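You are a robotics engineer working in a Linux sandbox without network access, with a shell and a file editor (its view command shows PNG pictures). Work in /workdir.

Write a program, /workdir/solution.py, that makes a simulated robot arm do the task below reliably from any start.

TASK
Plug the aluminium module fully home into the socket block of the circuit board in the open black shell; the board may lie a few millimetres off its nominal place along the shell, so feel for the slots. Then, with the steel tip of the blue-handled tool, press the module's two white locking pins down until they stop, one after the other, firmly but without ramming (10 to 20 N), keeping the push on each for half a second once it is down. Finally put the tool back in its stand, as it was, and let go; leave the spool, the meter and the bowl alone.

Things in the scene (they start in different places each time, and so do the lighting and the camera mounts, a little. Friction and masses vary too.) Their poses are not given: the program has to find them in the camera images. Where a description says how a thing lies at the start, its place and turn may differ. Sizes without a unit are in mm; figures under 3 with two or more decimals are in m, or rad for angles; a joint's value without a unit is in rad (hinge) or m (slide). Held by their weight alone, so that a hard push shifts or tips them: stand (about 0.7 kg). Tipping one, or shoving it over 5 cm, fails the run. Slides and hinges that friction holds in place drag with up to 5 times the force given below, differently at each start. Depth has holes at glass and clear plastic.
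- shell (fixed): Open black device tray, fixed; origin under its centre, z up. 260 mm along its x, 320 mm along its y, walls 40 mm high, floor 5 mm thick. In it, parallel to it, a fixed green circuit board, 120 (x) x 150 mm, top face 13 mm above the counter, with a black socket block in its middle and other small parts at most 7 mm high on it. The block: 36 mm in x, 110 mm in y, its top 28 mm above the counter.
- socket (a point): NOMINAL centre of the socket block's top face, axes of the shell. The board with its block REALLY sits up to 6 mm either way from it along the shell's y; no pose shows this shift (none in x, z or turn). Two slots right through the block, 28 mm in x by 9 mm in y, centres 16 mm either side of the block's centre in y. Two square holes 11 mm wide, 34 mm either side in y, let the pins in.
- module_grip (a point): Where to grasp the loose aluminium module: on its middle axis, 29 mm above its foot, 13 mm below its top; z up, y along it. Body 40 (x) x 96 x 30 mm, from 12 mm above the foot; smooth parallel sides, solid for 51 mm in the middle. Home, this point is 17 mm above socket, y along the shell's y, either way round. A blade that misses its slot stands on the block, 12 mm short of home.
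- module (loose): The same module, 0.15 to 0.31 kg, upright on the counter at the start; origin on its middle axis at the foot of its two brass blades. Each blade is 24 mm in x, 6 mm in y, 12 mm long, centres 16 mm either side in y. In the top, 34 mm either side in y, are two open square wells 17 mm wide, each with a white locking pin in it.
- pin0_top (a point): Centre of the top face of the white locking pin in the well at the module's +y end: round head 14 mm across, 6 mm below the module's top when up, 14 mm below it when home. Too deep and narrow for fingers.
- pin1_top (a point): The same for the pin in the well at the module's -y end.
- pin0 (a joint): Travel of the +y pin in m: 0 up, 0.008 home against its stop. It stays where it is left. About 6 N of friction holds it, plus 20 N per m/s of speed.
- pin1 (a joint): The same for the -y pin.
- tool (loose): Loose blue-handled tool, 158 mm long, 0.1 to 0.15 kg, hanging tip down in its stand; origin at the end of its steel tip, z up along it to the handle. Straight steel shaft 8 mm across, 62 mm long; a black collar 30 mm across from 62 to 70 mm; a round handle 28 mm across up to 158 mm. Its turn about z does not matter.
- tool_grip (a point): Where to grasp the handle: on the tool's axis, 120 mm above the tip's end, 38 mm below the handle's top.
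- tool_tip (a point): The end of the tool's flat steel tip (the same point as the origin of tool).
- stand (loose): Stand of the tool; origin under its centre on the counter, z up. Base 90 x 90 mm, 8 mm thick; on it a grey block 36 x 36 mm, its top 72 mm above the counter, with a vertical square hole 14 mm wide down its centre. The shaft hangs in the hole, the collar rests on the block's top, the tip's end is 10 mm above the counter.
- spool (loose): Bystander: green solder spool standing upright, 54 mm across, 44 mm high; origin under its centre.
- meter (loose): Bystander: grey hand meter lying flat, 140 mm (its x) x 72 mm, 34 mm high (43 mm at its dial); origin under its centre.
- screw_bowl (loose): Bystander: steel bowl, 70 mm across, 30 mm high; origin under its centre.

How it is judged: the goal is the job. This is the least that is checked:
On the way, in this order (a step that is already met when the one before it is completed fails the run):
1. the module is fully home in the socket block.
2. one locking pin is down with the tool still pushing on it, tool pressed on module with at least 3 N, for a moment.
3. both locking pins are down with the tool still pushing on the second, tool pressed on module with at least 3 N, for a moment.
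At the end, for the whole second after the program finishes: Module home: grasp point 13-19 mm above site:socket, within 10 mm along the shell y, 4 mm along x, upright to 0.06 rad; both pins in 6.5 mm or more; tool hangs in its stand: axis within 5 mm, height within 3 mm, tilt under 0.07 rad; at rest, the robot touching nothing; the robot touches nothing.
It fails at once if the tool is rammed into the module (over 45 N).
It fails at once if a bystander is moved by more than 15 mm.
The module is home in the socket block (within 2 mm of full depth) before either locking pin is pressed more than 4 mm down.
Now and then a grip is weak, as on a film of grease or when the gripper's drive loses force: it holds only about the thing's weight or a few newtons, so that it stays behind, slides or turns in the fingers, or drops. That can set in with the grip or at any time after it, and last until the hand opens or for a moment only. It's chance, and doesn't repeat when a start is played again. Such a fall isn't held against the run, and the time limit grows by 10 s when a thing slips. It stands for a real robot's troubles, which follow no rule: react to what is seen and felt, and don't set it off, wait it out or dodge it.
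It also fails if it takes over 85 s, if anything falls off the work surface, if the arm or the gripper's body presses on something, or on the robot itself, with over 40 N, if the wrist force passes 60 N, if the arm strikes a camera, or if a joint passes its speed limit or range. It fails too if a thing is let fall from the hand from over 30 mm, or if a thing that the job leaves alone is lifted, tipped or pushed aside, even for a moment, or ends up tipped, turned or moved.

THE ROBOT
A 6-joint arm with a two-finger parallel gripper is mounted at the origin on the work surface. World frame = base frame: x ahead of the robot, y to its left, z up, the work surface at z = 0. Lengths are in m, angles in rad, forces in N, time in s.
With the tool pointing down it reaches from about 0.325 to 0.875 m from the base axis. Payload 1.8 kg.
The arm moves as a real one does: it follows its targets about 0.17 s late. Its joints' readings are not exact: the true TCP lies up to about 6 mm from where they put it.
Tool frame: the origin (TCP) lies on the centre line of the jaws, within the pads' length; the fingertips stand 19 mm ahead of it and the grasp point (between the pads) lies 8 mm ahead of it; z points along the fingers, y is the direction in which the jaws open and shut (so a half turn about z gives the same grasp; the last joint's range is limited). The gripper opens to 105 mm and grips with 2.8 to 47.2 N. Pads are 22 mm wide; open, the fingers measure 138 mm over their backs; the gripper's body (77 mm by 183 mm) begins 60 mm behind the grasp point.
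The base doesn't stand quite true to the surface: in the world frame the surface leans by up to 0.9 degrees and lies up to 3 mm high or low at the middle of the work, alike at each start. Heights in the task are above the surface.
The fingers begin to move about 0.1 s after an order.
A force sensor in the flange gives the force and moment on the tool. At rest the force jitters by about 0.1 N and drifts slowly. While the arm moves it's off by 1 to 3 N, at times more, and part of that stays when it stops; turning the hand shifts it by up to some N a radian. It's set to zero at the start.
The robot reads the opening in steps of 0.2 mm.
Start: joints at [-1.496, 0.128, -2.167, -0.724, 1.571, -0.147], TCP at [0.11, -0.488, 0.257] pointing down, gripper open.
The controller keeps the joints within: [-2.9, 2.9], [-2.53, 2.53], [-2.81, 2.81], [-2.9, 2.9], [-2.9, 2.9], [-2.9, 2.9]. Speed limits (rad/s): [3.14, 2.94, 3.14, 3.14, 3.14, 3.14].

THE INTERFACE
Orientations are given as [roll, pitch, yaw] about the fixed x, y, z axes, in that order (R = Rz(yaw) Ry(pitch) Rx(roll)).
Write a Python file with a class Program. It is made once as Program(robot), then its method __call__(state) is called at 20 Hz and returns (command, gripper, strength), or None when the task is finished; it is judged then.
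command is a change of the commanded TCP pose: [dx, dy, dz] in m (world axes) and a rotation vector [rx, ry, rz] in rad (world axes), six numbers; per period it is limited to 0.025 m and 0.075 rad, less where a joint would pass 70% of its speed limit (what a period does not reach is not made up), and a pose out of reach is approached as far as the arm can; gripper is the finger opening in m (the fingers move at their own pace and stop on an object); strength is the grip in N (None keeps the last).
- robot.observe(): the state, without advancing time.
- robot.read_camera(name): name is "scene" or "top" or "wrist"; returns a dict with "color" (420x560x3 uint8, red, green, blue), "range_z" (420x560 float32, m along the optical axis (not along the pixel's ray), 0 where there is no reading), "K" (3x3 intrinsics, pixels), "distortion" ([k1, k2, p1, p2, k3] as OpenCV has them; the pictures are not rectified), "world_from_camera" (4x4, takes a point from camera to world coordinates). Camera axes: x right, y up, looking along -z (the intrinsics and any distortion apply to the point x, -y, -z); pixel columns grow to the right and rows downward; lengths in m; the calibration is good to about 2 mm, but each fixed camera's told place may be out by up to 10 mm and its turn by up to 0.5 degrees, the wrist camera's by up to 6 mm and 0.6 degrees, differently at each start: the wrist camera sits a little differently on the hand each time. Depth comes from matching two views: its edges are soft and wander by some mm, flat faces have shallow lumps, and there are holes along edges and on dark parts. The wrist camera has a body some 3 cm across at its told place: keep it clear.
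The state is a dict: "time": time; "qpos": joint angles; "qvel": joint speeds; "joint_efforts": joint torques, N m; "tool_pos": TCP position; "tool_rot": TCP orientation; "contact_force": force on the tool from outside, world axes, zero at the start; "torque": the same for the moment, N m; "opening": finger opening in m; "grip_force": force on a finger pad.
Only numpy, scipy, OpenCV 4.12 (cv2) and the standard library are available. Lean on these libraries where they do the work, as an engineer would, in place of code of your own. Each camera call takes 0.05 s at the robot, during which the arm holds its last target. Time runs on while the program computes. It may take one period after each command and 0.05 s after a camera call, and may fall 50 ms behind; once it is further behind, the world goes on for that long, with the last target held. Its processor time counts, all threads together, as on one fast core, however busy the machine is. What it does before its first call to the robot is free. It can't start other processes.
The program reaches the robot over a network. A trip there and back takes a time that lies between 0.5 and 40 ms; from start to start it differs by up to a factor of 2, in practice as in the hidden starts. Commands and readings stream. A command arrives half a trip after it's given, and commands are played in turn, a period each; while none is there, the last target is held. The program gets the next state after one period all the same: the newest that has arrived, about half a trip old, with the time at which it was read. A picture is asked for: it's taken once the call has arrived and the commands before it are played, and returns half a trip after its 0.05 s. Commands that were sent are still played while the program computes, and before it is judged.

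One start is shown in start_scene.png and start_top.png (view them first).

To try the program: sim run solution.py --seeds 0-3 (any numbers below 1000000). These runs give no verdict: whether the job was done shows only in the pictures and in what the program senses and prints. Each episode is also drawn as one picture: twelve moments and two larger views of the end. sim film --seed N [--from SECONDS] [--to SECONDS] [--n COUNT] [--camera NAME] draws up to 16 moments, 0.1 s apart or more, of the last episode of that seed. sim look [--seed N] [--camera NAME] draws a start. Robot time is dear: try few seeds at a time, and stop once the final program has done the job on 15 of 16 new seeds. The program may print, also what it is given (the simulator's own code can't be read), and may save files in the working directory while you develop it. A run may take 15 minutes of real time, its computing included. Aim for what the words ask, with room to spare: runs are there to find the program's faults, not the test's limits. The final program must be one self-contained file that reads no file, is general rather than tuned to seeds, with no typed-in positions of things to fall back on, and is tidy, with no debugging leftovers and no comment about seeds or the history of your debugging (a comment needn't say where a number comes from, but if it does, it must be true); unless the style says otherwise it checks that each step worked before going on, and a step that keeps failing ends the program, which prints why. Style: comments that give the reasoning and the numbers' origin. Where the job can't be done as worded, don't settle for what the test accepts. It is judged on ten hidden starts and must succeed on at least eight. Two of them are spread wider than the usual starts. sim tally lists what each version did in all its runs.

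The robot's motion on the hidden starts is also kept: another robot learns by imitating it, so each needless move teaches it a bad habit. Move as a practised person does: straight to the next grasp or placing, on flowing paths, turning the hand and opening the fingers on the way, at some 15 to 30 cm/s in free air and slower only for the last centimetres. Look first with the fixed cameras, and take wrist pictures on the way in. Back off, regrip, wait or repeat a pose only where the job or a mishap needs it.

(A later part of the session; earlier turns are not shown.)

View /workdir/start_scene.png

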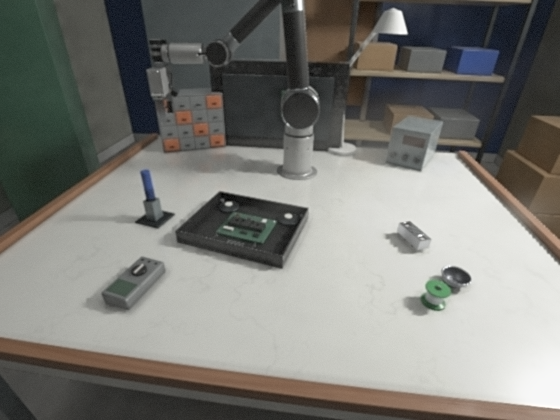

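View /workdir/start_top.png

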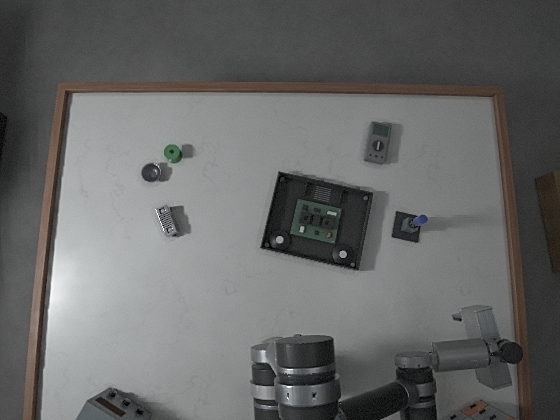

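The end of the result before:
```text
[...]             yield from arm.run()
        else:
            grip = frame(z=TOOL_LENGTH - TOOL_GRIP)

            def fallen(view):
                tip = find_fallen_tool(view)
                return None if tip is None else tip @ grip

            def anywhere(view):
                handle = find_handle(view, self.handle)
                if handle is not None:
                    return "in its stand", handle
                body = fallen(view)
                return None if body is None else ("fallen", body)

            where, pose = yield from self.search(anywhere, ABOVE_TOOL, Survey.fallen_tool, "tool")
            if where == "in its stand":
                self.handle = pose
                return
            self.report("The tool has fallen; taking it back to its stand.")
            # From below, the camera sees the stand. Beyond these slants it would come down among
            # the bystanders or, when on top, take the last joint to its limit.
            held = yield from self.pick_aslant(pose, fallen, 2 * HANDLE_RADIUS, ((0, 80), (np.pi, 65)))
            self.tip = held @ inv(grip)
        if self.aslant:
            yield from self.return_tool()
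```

```bash
cd /workdir && cp solution.py dev/sol_ctx1.py && cat > /tmp/e1.py <<'EOF'
import sys; sys.path.insert(0,'dev')
from ed import Ed
e=Ed()
e.between('''        for view in self.arm.calibrate():
            survey = Survey(view)''','''    def persist(self''','''        top, scene = self.arm.calibrate()
        self.survey = Survey(top)

        def locate(find, name):
            pose = find(self.survey)
            if pose is None:
                pose = find(Survey(scene))
            if pose is None:
                raise Failure(f"the fixed cameras do not show the {name}")
            return pose

        self.board = locate(Survey.board, "board")
        self.handle = locate(Survey.handle, "tool")
        self.module = locate(lambda survey: survey.module(self.board), "module")

''')
e.save()
EOF
cat dev/ed.py; python3 /tmp/e1.py; grep -n "def look_round" -A22 solution.py
```

```bash
cd /workdir && cat dev/log.py dev/inj.py dev/chk.py dev/p.py dev/sp.py; cat dev/fault.txt; sim tally | tail -40
```

```text
class Ed:
    def __init__(s):s.s=open('/workdir/solution.py').read()
    def rep(s,a,b):
        assert s.s.count(a)==1,(s.s.count(a),a);s.s=s.s.replace(a,b)
    def between(s,a,b,new):
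        i=s.s.index(a);j=s.s.index(b,i);s.s=s.s[:i]+new+s.s[j:]
    def save(s):open('/workdir/solution.py','w').write(s.s)
925:    def look_round(self):
926-        """The rough layout from the top camera and, for what that misses, the scene camera."""
927-        top, scene = self.arm.calibrate()
928-        self.survey = Survey(top)
929-
930-        def locate(find, name):
931-            pose = find(self.survey)
932-            if pose is None:
933-                pose = find(Survey(scene))
934-            if pose is None:
935-                raise Failure(f"the fixed cameras do not show the {name}")
936-            return pose
937-
938-        self.board = locate(Survey.board, "board")
939-        self.handle = locate(Survey.handle, "tool")
940-        self.module = locate(lambda survey: survey.module(self.board), "module")
941-
942-    def persist(self, name, attempt, recover):
943-        for count in range(TRIES):
944-            try:
945-                if count:
946-                    yield from recover()
947-                return (yield from attempt())
```

```text
"""dev wrapper: records states, commands and pictures"""
import sys,pickle,os,traceback,time,numpy as np
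sys.path.insert(0,'/workdir')
import solution as S
np.set_printoptions(precision=4,suppress=True,linewidth=200)
class Program(S.Program):
    def __init__(s,robot):
        super().__init__(robot);s.log=[];s.views=[];s.ct=[]
        look=s.arm.look
        def lk(name='wrist'):
            v=look(name);f=sys._getframe(1)
            s.views.append((f"{s.arm.state['time']:.1f} {f.f_code.co_name}",v,{k:np.copy(getattr(s,k)) for k in('module','board','handle','in_hand','tip','stand') if getattr(s,k,None) is not None}));return v
        s.arm.look=lk;s.setup()
    def report(s,t):
        super().report(t)
        if 'Mishap' in t:s.dump()
    def dump(s):
        import copy
        if not hasattr(s,'fn'):s.fn='/workdir/data/r%03d_%d.pkl'%(len([f for f in os.listdir('/workdir/data') if f.startswith('r')]),os.getpid());print(s.fn)
        V=[(t,copy.copy(v),d) for t,v,d in s.views]
        for _,v,_ in V:v.rays=None
        pickle.dump((s.log,V,S.View.ray_tables),open(s.fn,'wb'))
    def setup(s):pass
    def tweak(s,c):return c
    def __call__(s,st):
        t=time.process_time()
        try:c=super().__call__(st)
        except Exception: print(traceback.format_exc());c=None
        s.ct.append(time.process_time()-t)
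        a=s.arm;g=s.commands;names=[]
        while g is not None and hasattr(g,'gi_code'):names.append(g.gi_code.co_name);g=g.gi_yieldfrom
        if c is not None:
            c=s.tweak(c,) ;s.names=names
        if c is not None:s.log.append(dict(st=st,sent=a.sent.copy(),hand=a.hand,force=a.force,op=c[1],names=names,held=a.held_width))
        else:
            w=[(round(l['st']['time'],2),round(l['st']['grip_force']),round(l['st']['opening']*1e3,1)) for l in s.log if l['held'] and l['st']['grip_force']<40]
            if w:print('WEAK',len(w),w[:4],w[-1])
            s.dump()
        return c
"""fault injection; the fault is read from dev/fault.txt"""
import sys;sys.path.insert(0,'/workdir/dev')
import log as L,numpy as np
S=L.S
class Program(L.Program):
    def setup(s):
        s.f=open('/workdir/dev/fault.txt').read().split();s.done=0;s.names=[];s.n=0
        if s.f[0]=='off':
            fb=S.find_board;d=S.frame(float(s.f[1])*1e-3,float(s.f[2])*1e-3);s.d=d
            def g(*a):
                p=fb(*a);return None if p is None else p@d
            S.find_board=g
    def tweak(s,c):
        c=list(c);f=s.f;n=s.names;a=s.arm
        if f[0]=='off' and 'set_down' in n and not s.done:s.board=s.board@S.inv(s.d);s.done=1
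        if f[0]=='weak':   # weak grip from the first press until the hand opens
            if 'push_pin' in n and not s.done and len(s.pins_left)==int(f[1]):s.done=1
            if s.done==1:
                c[2]=2.8
                if c[1]>0:s.done=2
        if f[0]=='drop':  # drop <step> <distance from goal>
            if f[1] in n and not s.done and a.held_width:
                far=np.linalg.norm(a.goal[:2]-a.hand[:2,3])
                if far>float(f[2]):s.n=1
                elif s.n:s.done=1;s.w=a.held_width;a.held_width=None;s.n=0
            if s.done==1:
                s.n+=1;c[1]=s.w+.012
                if s.n==3:s.done=2;a.held_width=s.w
        return tuple(c)
"""after the job, go and photograph the pins"""
import sys;sys.path.insert(0,'/workdir/dev')
import inj,numpy as np
S=inj.S
class Program(inj.Program):
    def job(s):
        yield from super().job()
        a=s.arm;a.glide_to(s.module);yield from a.run(leave=.3);a.lift_to(.12);yield from a.settle();yield from a.wait(.3)
        v=a.look();m=S.find_module(v,s.module);b=S.find_board(v,s.board);x,y,z=v.cloud(m)[v.valid].T
        print('CHECK module',(S.inv(b)@m)[:3,3]*1e3,'pins',[np.median(z[(np.hypot(x-e*.034,y)<.005)&(z<-.003)])*1e3 for e in(-1,1)])
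import sys;from m import *
np.set_printoptions(precision=1,suppress=True,linewidth=200)
log,_=load(sys.argv[1]);a,b=float(sys.argv[2]),float(sys.argv[3]);n=int(sys.argv[4]) if len(sys.argv)>4 else 1
for l in [l for l in log if a<=l['st']['time']<=b][::n]:
    print(f"{l['st']['time']:.2f}",'/'.join(l['names'][-3:-1]),l['sent'][:3]*1e3,l['hand'][:3,3]*1e3,l['force'],round(l['st']['opening']*1e3,1),round(l['st']['grip_force'],1))
from m import *
ims=[]
for k in sys.argv[1:]:
    log,views=load(k);t=np.array([l['st']['time'] for l in log]);P=np.array([l['hand'][:3,3] for l in log]);v=np.r_[0,np.linalg.norm(np.diff(P,axis=0),axis=1)/np.diff(t)]
    im=np.full((330,1900,3),255,np.uint8)
    for y,c in((v*800,(0,0,255)),(P[:,2]*1000,(255,0,0)),(np.array([l['force'][2] for l in log])*10,(0,150,0)),(np.array([l['st']['opening'] for l in log])*1000,(150,150,150))):
        cv2.polylines(im,[np.c_[t*60,310-y].astype(np.int32)],False,c,1,cv2.LINE_AA)
    for s in range(32):cv2.putText(im,str(s),(s*60,328),0,.4,(0,0,0))
    ims.append(im)
cv2.imwrite('pics/sp.png',np.vstack(ims))
none
version 1, dev/cap.py: 20 runs, on seeds 0-19; peak wrist force 0 N, highest fall 0 mm, largest shift of a thing to be left alone 0 mm
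version 2, dev/explore.py: 1 runs, on seeds 0; peak wrist force 6 N, highest fall 0 mm, largest shift of a thing to be left alone 0 mm
version 3, dev/log.py: 3 runs, on seeds 0-2; peak wrist force 17 N, highest fall 0 mm, largest shift of a thing to be left alone 0 mm
version 4, dev/log.py: 4 runs, on seeds 0-3; peak wrist force 16 N, highest fall 0 mm, largest shift of a thing to be left alone 0 mm
version 5, dev/log.py: 8 runs, on seeds 3-10; peak wrist force 24 N, highest fall 0 mm, largest shift of a thing to be left alone 0 mm
version 6, dev/inj.py: 4 runs, on seeds 4-6,10; peak wrist force 19 N, highest fall 25 mm, largest shift of a thing to be left alone 0 mm
version 7, dev/inj.py: 12 runs, on seeds 11-18; peak wrist force 63 N, highest fall 80 mm, largest shift of a thing to be left alone 0 mm
version 8, dev/chk.py: 5 runs, on seeds 11,19-22; peak wrist force 19 N, highest fall 71 mm, largest shift of a thing to be left alone 0 mm
The program as it stands hasn't run.
```

```bash
cd /workdir && cat > /tmp/e2.py <<'EOF'
import sys; sys.path.insert(0,'dev')
from ed import Ed
e=Ed()
e.rep("calm with that lag at the measured 4 to 8 N/mm","calm with that lag at the measured 3.5 to 8 N/mm")
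e.rep("well above its wander of up to 8 N, and below every limit","twice its wander as measured in free air, and below every limit")
# resync
e.rep('''        # The arm is at rest: take out what the sum of the commands has drifted from its reading.
        drift = self.hand[:3, 3] - self.sent[:3]
        self.sent[:3] += drift
        self.goal[:3] += drift
''','''        self.rebase(3)
''')
e.rep('''    def halt(self):
        self.strokes, self.sink, self.goal = [], 0.0, self.sent.copy()
''','''    def halt(self):
        self.strokes, self.sink, self.goal = [], 0.0, self.sent.copy()

    def rebase(self, count=6):
        """At rest, take the first `count` coordinates from the reading. The commands are changes,
        and what a joint's speed limit cuts off, as in a slanted turn, is never made up."""
        drift = wrap(coords(self.hand) - self.sent)[:count]
        self.sent[:count] += drift
        self.goal[:count] += drift
''')
e.rep('''        arm.lift_to(grasp_on(body)[2, 3] + 90 * MM, delay=glide.duration / 2)
        yield from arm.settle()
''','''        arm.lift_to(grasp_on(body)[2, 3] + 90 * MM, delay=glide.duration / 2)
        yield from arm.settle()
        arm.rebase()
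''')
e.rep('''            yield from arm.settle()
            stand = find_mouth(''','''            yield from arm.settle()
            arm.rebase()
            stand = find_mouth(''')
e.rep("((0, 80), (np.pi, 65))","((0, 70), (np.pi, 65))")
e.rep('''            # From below, the camera sees the stand. Beyond these slants it would come down among
            # the bystanders or, when on top, take the last joint to its limit.
''','''            # From below, the camera sees the stand. Greater slants bring the wrist near its
            # singularity or, with the camera on top, the last joint to its limit.
''')
e.rep('''        start = arm.hand
        while arm.strokes''','''        start = arm.hand
        if np.linalg.norm(arm.goal[:2] - start[:2, 3]) < 30 * MM:
            return                          # a second try, which starts over the socket
        while arm.strokes''')
e.rep('''                raise Mishap("the grip is weak")
            if np.linalg.norm(arm.goal[:2] - start[:2, 3]) < 30 * MM:
                return
''','''                raise Mishap("the grip is weak")
''')
e.rep('''        arm.glide_to(self.facing(self.handle))
        yield from arm.run(leave=0.1)
''','''        glide = arm.glide_to(self.facing(self.handle))
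        # Round the corner, but stay above the handle until the wrist camera has seen it.
        arm.lift_to(ABOVE_TOOL - 15 * MM, NEAR, max(glide.duration - 0.3, 0.8))
        yield from arm.wait(glide.duration - 0.1)
''')
e.save()
EOF
python3 /tmp/e2.py; grep -n "def pick_tool" -A14 solution.py; cd dev; python3 - <<'EOF'
from m import *
np.set_printoptions(precision=1,suppress=True,linewidth=200)
import glob
for k in ['029','030','031','032']:
    try: log,_=load(k)
    except Exception as ex: print(k,ex); continue
    pk=[l for l in log if 'press_pin' in l['names']]
    if not pk: continue
    i=np.argmax([l['force'][2] for l in pk]); print(k)
    for l in pk[i-6:i+6]: print(f"{l['st']['time']:.2f}",l['names'][-3:-1],l['sent'][:3]*1e3,l['hand'][:3,3]*1e3,l['force'])
EOF
```

```text
1263:    def pick_tool(self):
1264-        arm = self.arm
1265-        arm.opening = 2 * HANDLE_RADIUS + CLEAR_OPENING + 10 * MM
1266-        glide = arm.glide_to(self.facing(self.handle))
1267-        # Round the corner, but stay above the handle until the wrist camera has seen it.
1268-        arm.lift_to(ABOVE_TOOL - 15 * MM, NEAR, max(glide.duration - 0.3, 0.8))
1269-        yield from arm.wait(glide.duration - 0.1)
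1270-        self.handle, _ = yield from self.sight(find_handle, self.handle, "tool")
1271-        grasp = self.facing(self.handle) @ frame(z=GRASP_AHEAD - TOOL_GRIP)
1272-        arm.glide_to(grasp, NEAR)
1273-        arm.lift_to(grasp[2, 3], NEAR)
1274-        yield from arm.wait(0.2)
1275-        mouth = self.handle @ frame(z=STAND_TOP - TOOL_TOP)
1276-        stand = find_stand(arm.look(), mouth, np.arange(0, np.pi / 2, 0.07))
1277-        self.stand = mouth if stand is None else stand
029 No module named 'solution'
030 No module named 'solution'
031 No module named 'solution'
032 No module named 'solution'
```

```bash
cd /workdir && cat > /tmp/e3.py <<'EOF'
import sys; sys.path.insert(0,'dev')
from ed import Ed
e=Ed()
e.rep('''        glide = arm.glide_to(self.facing(self.handle))
        # Round the corner, but stay above the handle until the wrist camera has seen it.
        arm.lift_to(ABOVE_TOOL - 15 * MM, NEAR, max(glide.duration - 0.3, 0.8))
        yield from arm.wait(glide.duration - 0.1)
''','''        arm.glide_to(self.facing(self.handle))
        yield from arm.run(leave=0.3)
        # Round the corner, but stay above the handle until the wrist camera has seen it.
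        arm.lift_to(ABOVE_TOOL - 15 * MM, NEAR)
        yield from arm.wait(0.2)
''')
e.save()
EOF
python3 /tmp/e3.py; cat > dev/pk.py <<'EOF'
import sys
from m import *
np.set_printoptions(precision=1,suppress=True,linewidth=200)
for k in sys.argv[1:]:
    log,_=load(k)
    pk=[l for l in log if 'press_pin' in l['names']]
    if not pk: continue
    i=np.argmax([l['force'][2] for l in pk]); print(k)
    for l in pk[i-6:i+6]: print(f"{l['st']['time']:.2f}",l['names'][-3:-1],l['sent'][:3]*1e3,l['hand'][:3,3]*1e3,l['force'])
EOF
head -12 dev/m.py; python3 dev/pk.py 029 030 031 032
```

```text
import pickle,sys,cv2,numpy as np,glob;sys.path.insert(0,'.')
def load(k):
    import solution as S
    log,views,rt=pickle.load(open(glob.glob(f'data/r{k}*')[0],'rb'));S.View.ray_tables.update(rt)
    for _,v,_ in views:v.rays=rt['wrist' if v.hand is not None else 'top']
    return log,views
if __name__=='__main__':
  ims=[]
  for k in sys.argv[1:]:
    for i,(t,v,_) in enumerate(load(k)[1]):
        im=v.color[...,::-1].copy();cv2.putText(im,f'{k}:{i} {t}',(5,20),0,.7,(0,0,255),2);ims.append(im)
  while len(ims)%4:ims.append(ims[0]*0)
029
14.82 ['press_pin', 'run'] [487.9  47.8 217.5] [479.1 120.9 218.2] [0.6 1.4 1.1]
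14.87 ['press_pin', 'run'] [489.7  33.9 217.5] [481.  107.  218.2] [-0.3  2.2  1.3]
14.92 ['press_pin', 'run'] [491.5  20.  217.5] [483.   93.2 218.4] [1.2 0.4 2.6]
14.97 ['press_pin', 'run'] [493.3   6.1 217.5] [485.   79.3 218.6] [1.4 0.8 2.7]
15.02 ['press_pin', 'run'] [495.   -7.7 217.5] [486.8  65.4 218.6] [0.8 0.3 2.6]
15.07 ['press_pin', 'run'] [496.8 -21.6 217.5] [488.5  51.5 218.6] [0.1 0.8 2.1]
15.12 ['press_pin', 'run'] [498.6 -35.5 217.5] [489.7  37.7 218.5] [0.5 0.6 2.9]
030
21.64 ['press_pin', 'wait'] [564.1  11.8 168.6] [565.5  12.2 170.6] [-3.4  0.8 16.7]
21.69 ['press_pin', 'wait'] [564.8  11.8 169.7] [565.5  12.2 170.6] [-3.4  0.8 17. ]
21.74 ['press_pin', 'wait'] [565.2  11.8 171.4] [565.5  12.2 170.6] [-3.3  0.5 17.1]
21.79 ['press_pin', 'wait'] [565.3  11.8 173.6] [565.5  12.2 170.6] [-3.3  0.8 16.8]
21.84 ['press_pin', 'wait'] [565.3  11.8 176.3] [565.5  12.2 170.6] [-3.4  0.7 16.8]
21.89 ['press_pin', 'wait'] [565.3  11.8 179.4] [565.5  12.2 170.6] [-3.   0.7 16.8]
21.94 ['press_pin', 'wait'] [565.3  11.8 182.5] [565.4  12.2 170.5] [-2.   0.1 21.2]
21.99 ['press_pin', 'wait'] [565.3  11.8 185.7] [565.4  12.2 170.5] [-0.1 -0.2 17.7]
22.04 ['press_pin', 'run'] [565.3  11.9 188.6] [564.7  12.2 170.7] [ 1.5 -0.1  8.6]
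22.09 ['press_pin', 'run'] [565.4  12.4 191.1] [563.2  12.4 170.9] [0.4 0.2 1.4]
22.14 ['press_pin', 'run'] [565.6  13.6 193.1] [561.5  12.6 171.4] [-0.1 -0.2 -1.2]
22.19 ['press_pin', 'run'] [566.   15.9 194.5] [561.1  12.6 174.1] [ 0.3 -0.6 -0.9]
031
22.97 ['press_pin', 'wait'] [579.1  64.5 168.2] [579.5  64.2 169.3] [-3.3  0.4 16.6]
23.02 ['press_pin', 'wait'] [579.5  64.6 169.9] [579.5  64.2 169.3] [-3.5  0.7 16.7]
23.07 ['press_pin', 'wait'] [579.6  64.6 172.1] [579.5  64.2 169.3] [-3.3  0.6 16.8]
23.12 ['press_pin', 'wait'] [579.6  64.6 174.8] [579.5  64.2 169.3] [-3.4  0.6 17.1]
23.17 ['press_pin', 'wait'] [579.6  64.6 177.9] [579.5  64.2 169.3] [-3.2  0.7 17. ]
23.22 ['press_pin', 'wait'] [579.6  64.6 181.1] [579.5  64.2 169.2] [-1.8  0.6 18.7]
23.27 ['press_pin', 'wait'] [579.6  64.6 184.2] [579.5  64.2 169.2] [-1.1  0.6 20.2]
032
19.68 ['press_pin', 'wait'] [623.3 -35.1 166.7] [624.7 -34.3 168.7] [-3.7  0.3 16.3]
19.73 ['press_pin', 'wait'] [624.  -35.2 167.8] [624.7 -34.3 168.7] [-3.8  0.5 16.6]
19.78 ['press_pin', 'wait'] [624.4 -35.2 169.5] [624.7 -34.2 168.7] [-3.3  0.5 16.7]
19.83 ['press_pin', 'wait'] [624.5 -35.2 171.7] [624.7 -34.3 168.7] [-3.6  0.3 17.1]
19.88 ['press_pin', 'wait'] [624.5 -35.2 174.4] [624.7 -34.3 168.7] [-3.5  0.4 17. ]
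19.93 ['press_pin', 'wait'] [624.5 -35.2 177.4] [624.7 -34.3 168.7] [-3.6  0.7 16.9]
19.98 ['press_pin', 'wait'] [624.5 -35.2 180.6] [624.6 -34.2 168.6] [-2.   0.1 19.8]
20.03 ['press_pin', 'wait'] [624.5 -35.2 183.7] [624.6 -34.3 168.6] [-1.1  0.6 18.9]
20.08 ['press_pin', 'run'] [624.5 -35.3 186.6] [624.3 -34.2 168.8] [ 2.2  0.4 10.5]
20.13 ['press_pin', 'run'] [624.5 -35.8 189. ] [623.1 -34.  168.9] [1.2 0.  3.5]
20.18 ['press_pin', 'run'] [624.5 -37.  190.9] [621.4 -33.7 169.2] [ 0.1 -0.3 -1.4]
20.23 ['press_pin', 'run'] [624.4 -39.4 192.3] [620.5 -33.6 170.8] [-0.2  0.3 -2. ]
```

```bash
cd /workdir && cp solution.py dev/sol_pre_shoulder.py && cat > /tmp/e4.py <<'EOF'
import sys; sys.path.insert(0,'dev')
from ed import Ed
e=Ed()
e.between('''        """Lift out of a hole.''','''        return self.lift_to(z, GENTLE)''','''        """Lift out of a hole. Measured: the shoulder is the last joint to break loose, and until
        it does, the wrist swings the hand 4 mm towards the base and presses it down. So the
        shoulder alone makes the first half degree; the next glide levels the hand again."""
        shoulder = frame(z=SHOULDER, yaw=np.arctan2(self.goal[1], self.goal[0]))
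        raised = shoulder @ frame(pitch=-np.radians(0.5)) @ inv(shoulder) @ frame(*self.goal)
        self.add(wrap(coords(raised) - self.goal), 0, 0.3, GENTLE)
''')
e.rep('''MIN_RADIUS = 0.36 ''','''SHOULDER = 0.28                 # height of the second joint, fitted to the joint readings
MIN_RADIUS = 0.36 ''')
e.rep('''    The lengths are fitted to the joint readings: the shoulder is 0.28 m up, upper arm and forearm
    span 0.14 to 0.71 m, and two links of 0.2 m at right angles lead from there to the TCP.''','''    The lengths are fitted to the joint readings: from the shoulder, upper arm and forearm span
    0.14 to 0.71 m, and two links of 0.2 m at right angles lead from there to the TCP.''')
e.rep("np.hypot(out, up - 0.28)","np.hypot(out, up - SHOULDER)")
e.save()
EOF
python3 /tmp/e4.py; cat > dev/dw.py <<'EOF'
"""radial swing of the tip when drawing out, and peak force at pins"""
import sys
from m import *
np.set_printoptions(precision=1,suppress=True,linewidth=200)
for k in sys.argv[1:]:
    log,_=load(k)
    tip=np.array([(l['hand']@[0,0,-.128,1])[:3] for l in log])*1e3;r=np.hypot(tip[:,0],tip[:,1])
    out=[]
    for i in range(1,len(log)):
        a,b=log[i-1]['names'],log[i]['names']
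        if ('grasp' in a and 'pick_tool' in a and 'grasp' not in b) or ('push_pin' in a and 'push_pin' not in b):
            h=62 if 'pick_tool' in a else 14
            j=i+np.argmax(tip[i:,2]>tip[i,2]+h);d=r[i:j]-r[i]
            out.append(f"swing {d.min():.1f}..{d.max():.1f} fz {log[i]['force'][2]:.1f}->{max(l['force'][2] for l in log[i:j]):.1f} side {max(np.linalg.norm(l['force'][:2]-log[i]['force'][:2]) for l in log[i:j]):.1f}")
    print(k,*out,sep=' | ')
EOF
python3 dev/dw.py 030 031 032; sim run dev/log.py --seeds 20-21; ls data | tail -3
```

```text
030 | swing -4.4..1.8 fz 3.0->11.2 side 1.4 | swing -7.4..0.0 fz 16.4->21.2 side 5.2 | swing -7.2..0.1 fz 15.2->19.7 side 5.1
031 | swing -4.2..2.2 fz 3.0->12.0 side 1.3 | swing -7.4..0.1 fz 16.1->20.0 side 4.8 | swing -7.5..0.0 fz 16.3->20.2 side 5.6
032 | swing -5.1..0.4 fz 2.0->15.1 side 2.4 | swing -7.3..0.1 fz 16.0->19.8 side 5.8 | swing -7.5..0.1 fz 15.9->19.4 side 5.2
seed 20: ran (31.57 s, 0.12 s of it while the program computed)
  peaks (forces smoothed over 0.04 s; joint_speed as a share of its limit): {'wrist_N': 15.51, 'joint_speed': 0.28}
  printed:
     19.6 s  Pin down: drag 12.4 N, held with 16.2 N, peak 16.7 N.
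     24.2 s  Pin down: drag 12.4 N, held with 15.5 N, peak 15.7 N.
     30.2 s  The module is home, both pins are down and the tool is back in its stand.
    /workdir/data/r035_21257.pkl
seed 21: ran (30.49 s, 0.06 s of it while the program computed)
  peaks (forces smoothed over 0.04 s; joint_speed as a share of its limit): {'wrist_N': 15.57, 'joint_speed': 0.33}
  printed:
     19.2 s  Pin down: drag 12.3 N, held with 15.6 N, peak 15.7 N.
     23.2 s  Pin down: drag 12.1 N, held with 15.7 N, peak 16.1 N.
     29.1 s  The module is home, both pins are down and the tool is back in its stand.
    /workdir/data/r034_21258.pkl
seed 20 drawn, picture: /workdir/pics/film_59_20.png
seed 21 drawn, picture: /workdir/pics/film_59_21.png
2 run
start17_2701.pkl
start18_3200.pkl
start19_3203.pkl
```

```bash
cd /workdir && python3 dev/dw.py 034 035; python3 dev/sp.py 034 035; python3 dev/pk.py 034 035
```

View /workdir/pics/sp.png

```text
034 | swing -2.7..1.6 fz 3.9->4.5 side 0.8 | swing -6.1..0.1 fz 15.6->15.8 side 4.7 | swing -6.3..0.0 fz 15.7->16.2 side 4.2
035 | swing -3.1..0.5 fz 1.8->2.4 side 1.0 | swing -6.4..0.0 fz 16.2->16.5 side 4.0 | swing -7.1..0.1 fz 15.5->16.2 side 3.6
034
22.96 ['push_pin', 'lean'] [604.1 -45.8 164.5] [606.5 -45.1 167.5] [-4.3 -0.2 15.8]
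23.01 ['push_pin', 'lean'] [604.1 -45.8 164.5] [606.6 -45.1 167.5] [-4.2  0.4 15.9]
23.06 ['push_pin', 'lean'] [604.1 -45.8 164.5] [606.6 -45.1 167.5] [-4.   0.4 16. ]
23.11 ['push_pin', 'lean'] [604.1 -45.8 164.5] [606.6 -45.1 167.5] [-4.4  0.4 16.1]
23.16 ['push_pin', 'lean'] [604.1 -45.8 164.5] [606.6 -45.1 167.4] [-3.9  0.5 16.1]
23.21 ['press_pin', 'wait'] [604.1 -45.8 164.7] [606.6 -45.1 167.5] [-4.2  0.5 15.7]
23.26 ['press_pin', 'wait'] [604.2 -45.8 165.9] [606.6 -45.1 167.5] [-4.2  0.3 16.2]
23.31 ['press_pin', 'wait'] [604.5 -45.8 168.2] [606.6 -45.1 167.5] [-4.1  0.4 16.1]
23.36 ['press_pin', 'wait'] [604.8 -45.9 171. ] [606.6 -45.1 167.5] [-4.1  0.4 16. ]
23.41 ['press_pin', 'wait'] [605.  -45.9 173.6] [606.6 -45.1 167.5] [-4.4  0.3 15.9]
23.46 ['press_pin', 'wait'] [605.  -45.9 176.1] [606.6 -45.1 167.5] [-4.3  0.4 16. ]
23.51 ['press_pin', 'wait'] [605.  -45.9 178.7] [606.6 -45.1 167.5] [-4.5  0.7 16. ]
035
19.30 ['push_pin', 'lean'] [622.  -34.6 164.8] [625.  -33.7 168.2] [-3.   0.4 15.9]
19.35 ['push_pin', 'lean'] [622.  -34.6 164.8] [625.  -33.7 168.2] [-3.2  0.3 16.1]
19.40 ['push_pin', 'lean'] [622.  -34.6 164.8] [625.  -33.8 168.2] [-3.4  0.5 16.1]
19.45 ['push_pin', 'lean'] [622.  -34.6 164.8] [625.1 -33.8 168.2] [-3.5  0.6 16.3]
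19.50 ['push_pin', 'lean'] [622.  -34.6 164.8] [625.1 -33.7 168.2] [-3.5  0.5 16. ]
19.55 ['push_pin', 'lean'] [622.  -34.6 164.8] [625.1 -33.8 168.2] [-3.4  0.4 16.2]
19.60 ['push_pin', 'lean'] [622.  -34.6 164.8] [625.1 -33.7 168.2] [-3.3  0.5 16.7]
19.65 ['press_pin', 'wait'] [622.  -34.6 165. ] [625.1 -33.8 168.2] [-3.6  0.4 16.2]
19.70 ['press_pin', 'wait'] [622.2 -34.6 166.2] [625.1 -33.8 168.2] [-3.3  0.7 16.2]
19.75 ['press_pin', 'wait'] [622.5 -34.7 168.5] [625.1 -33.8 168.2] [-3.4  0.5 16.5]
19.80 ['press_pin', 'wait'] [622.8 -34.7 171.3] [625.1 -33.7 168.2] [-3.3  0.8 16.5]
19.85 ['press_pin', 'wait'] [622.9 -34.7 174. ] [625.1 -33.8 168.2] [-3.3  0.3 16.2]
```

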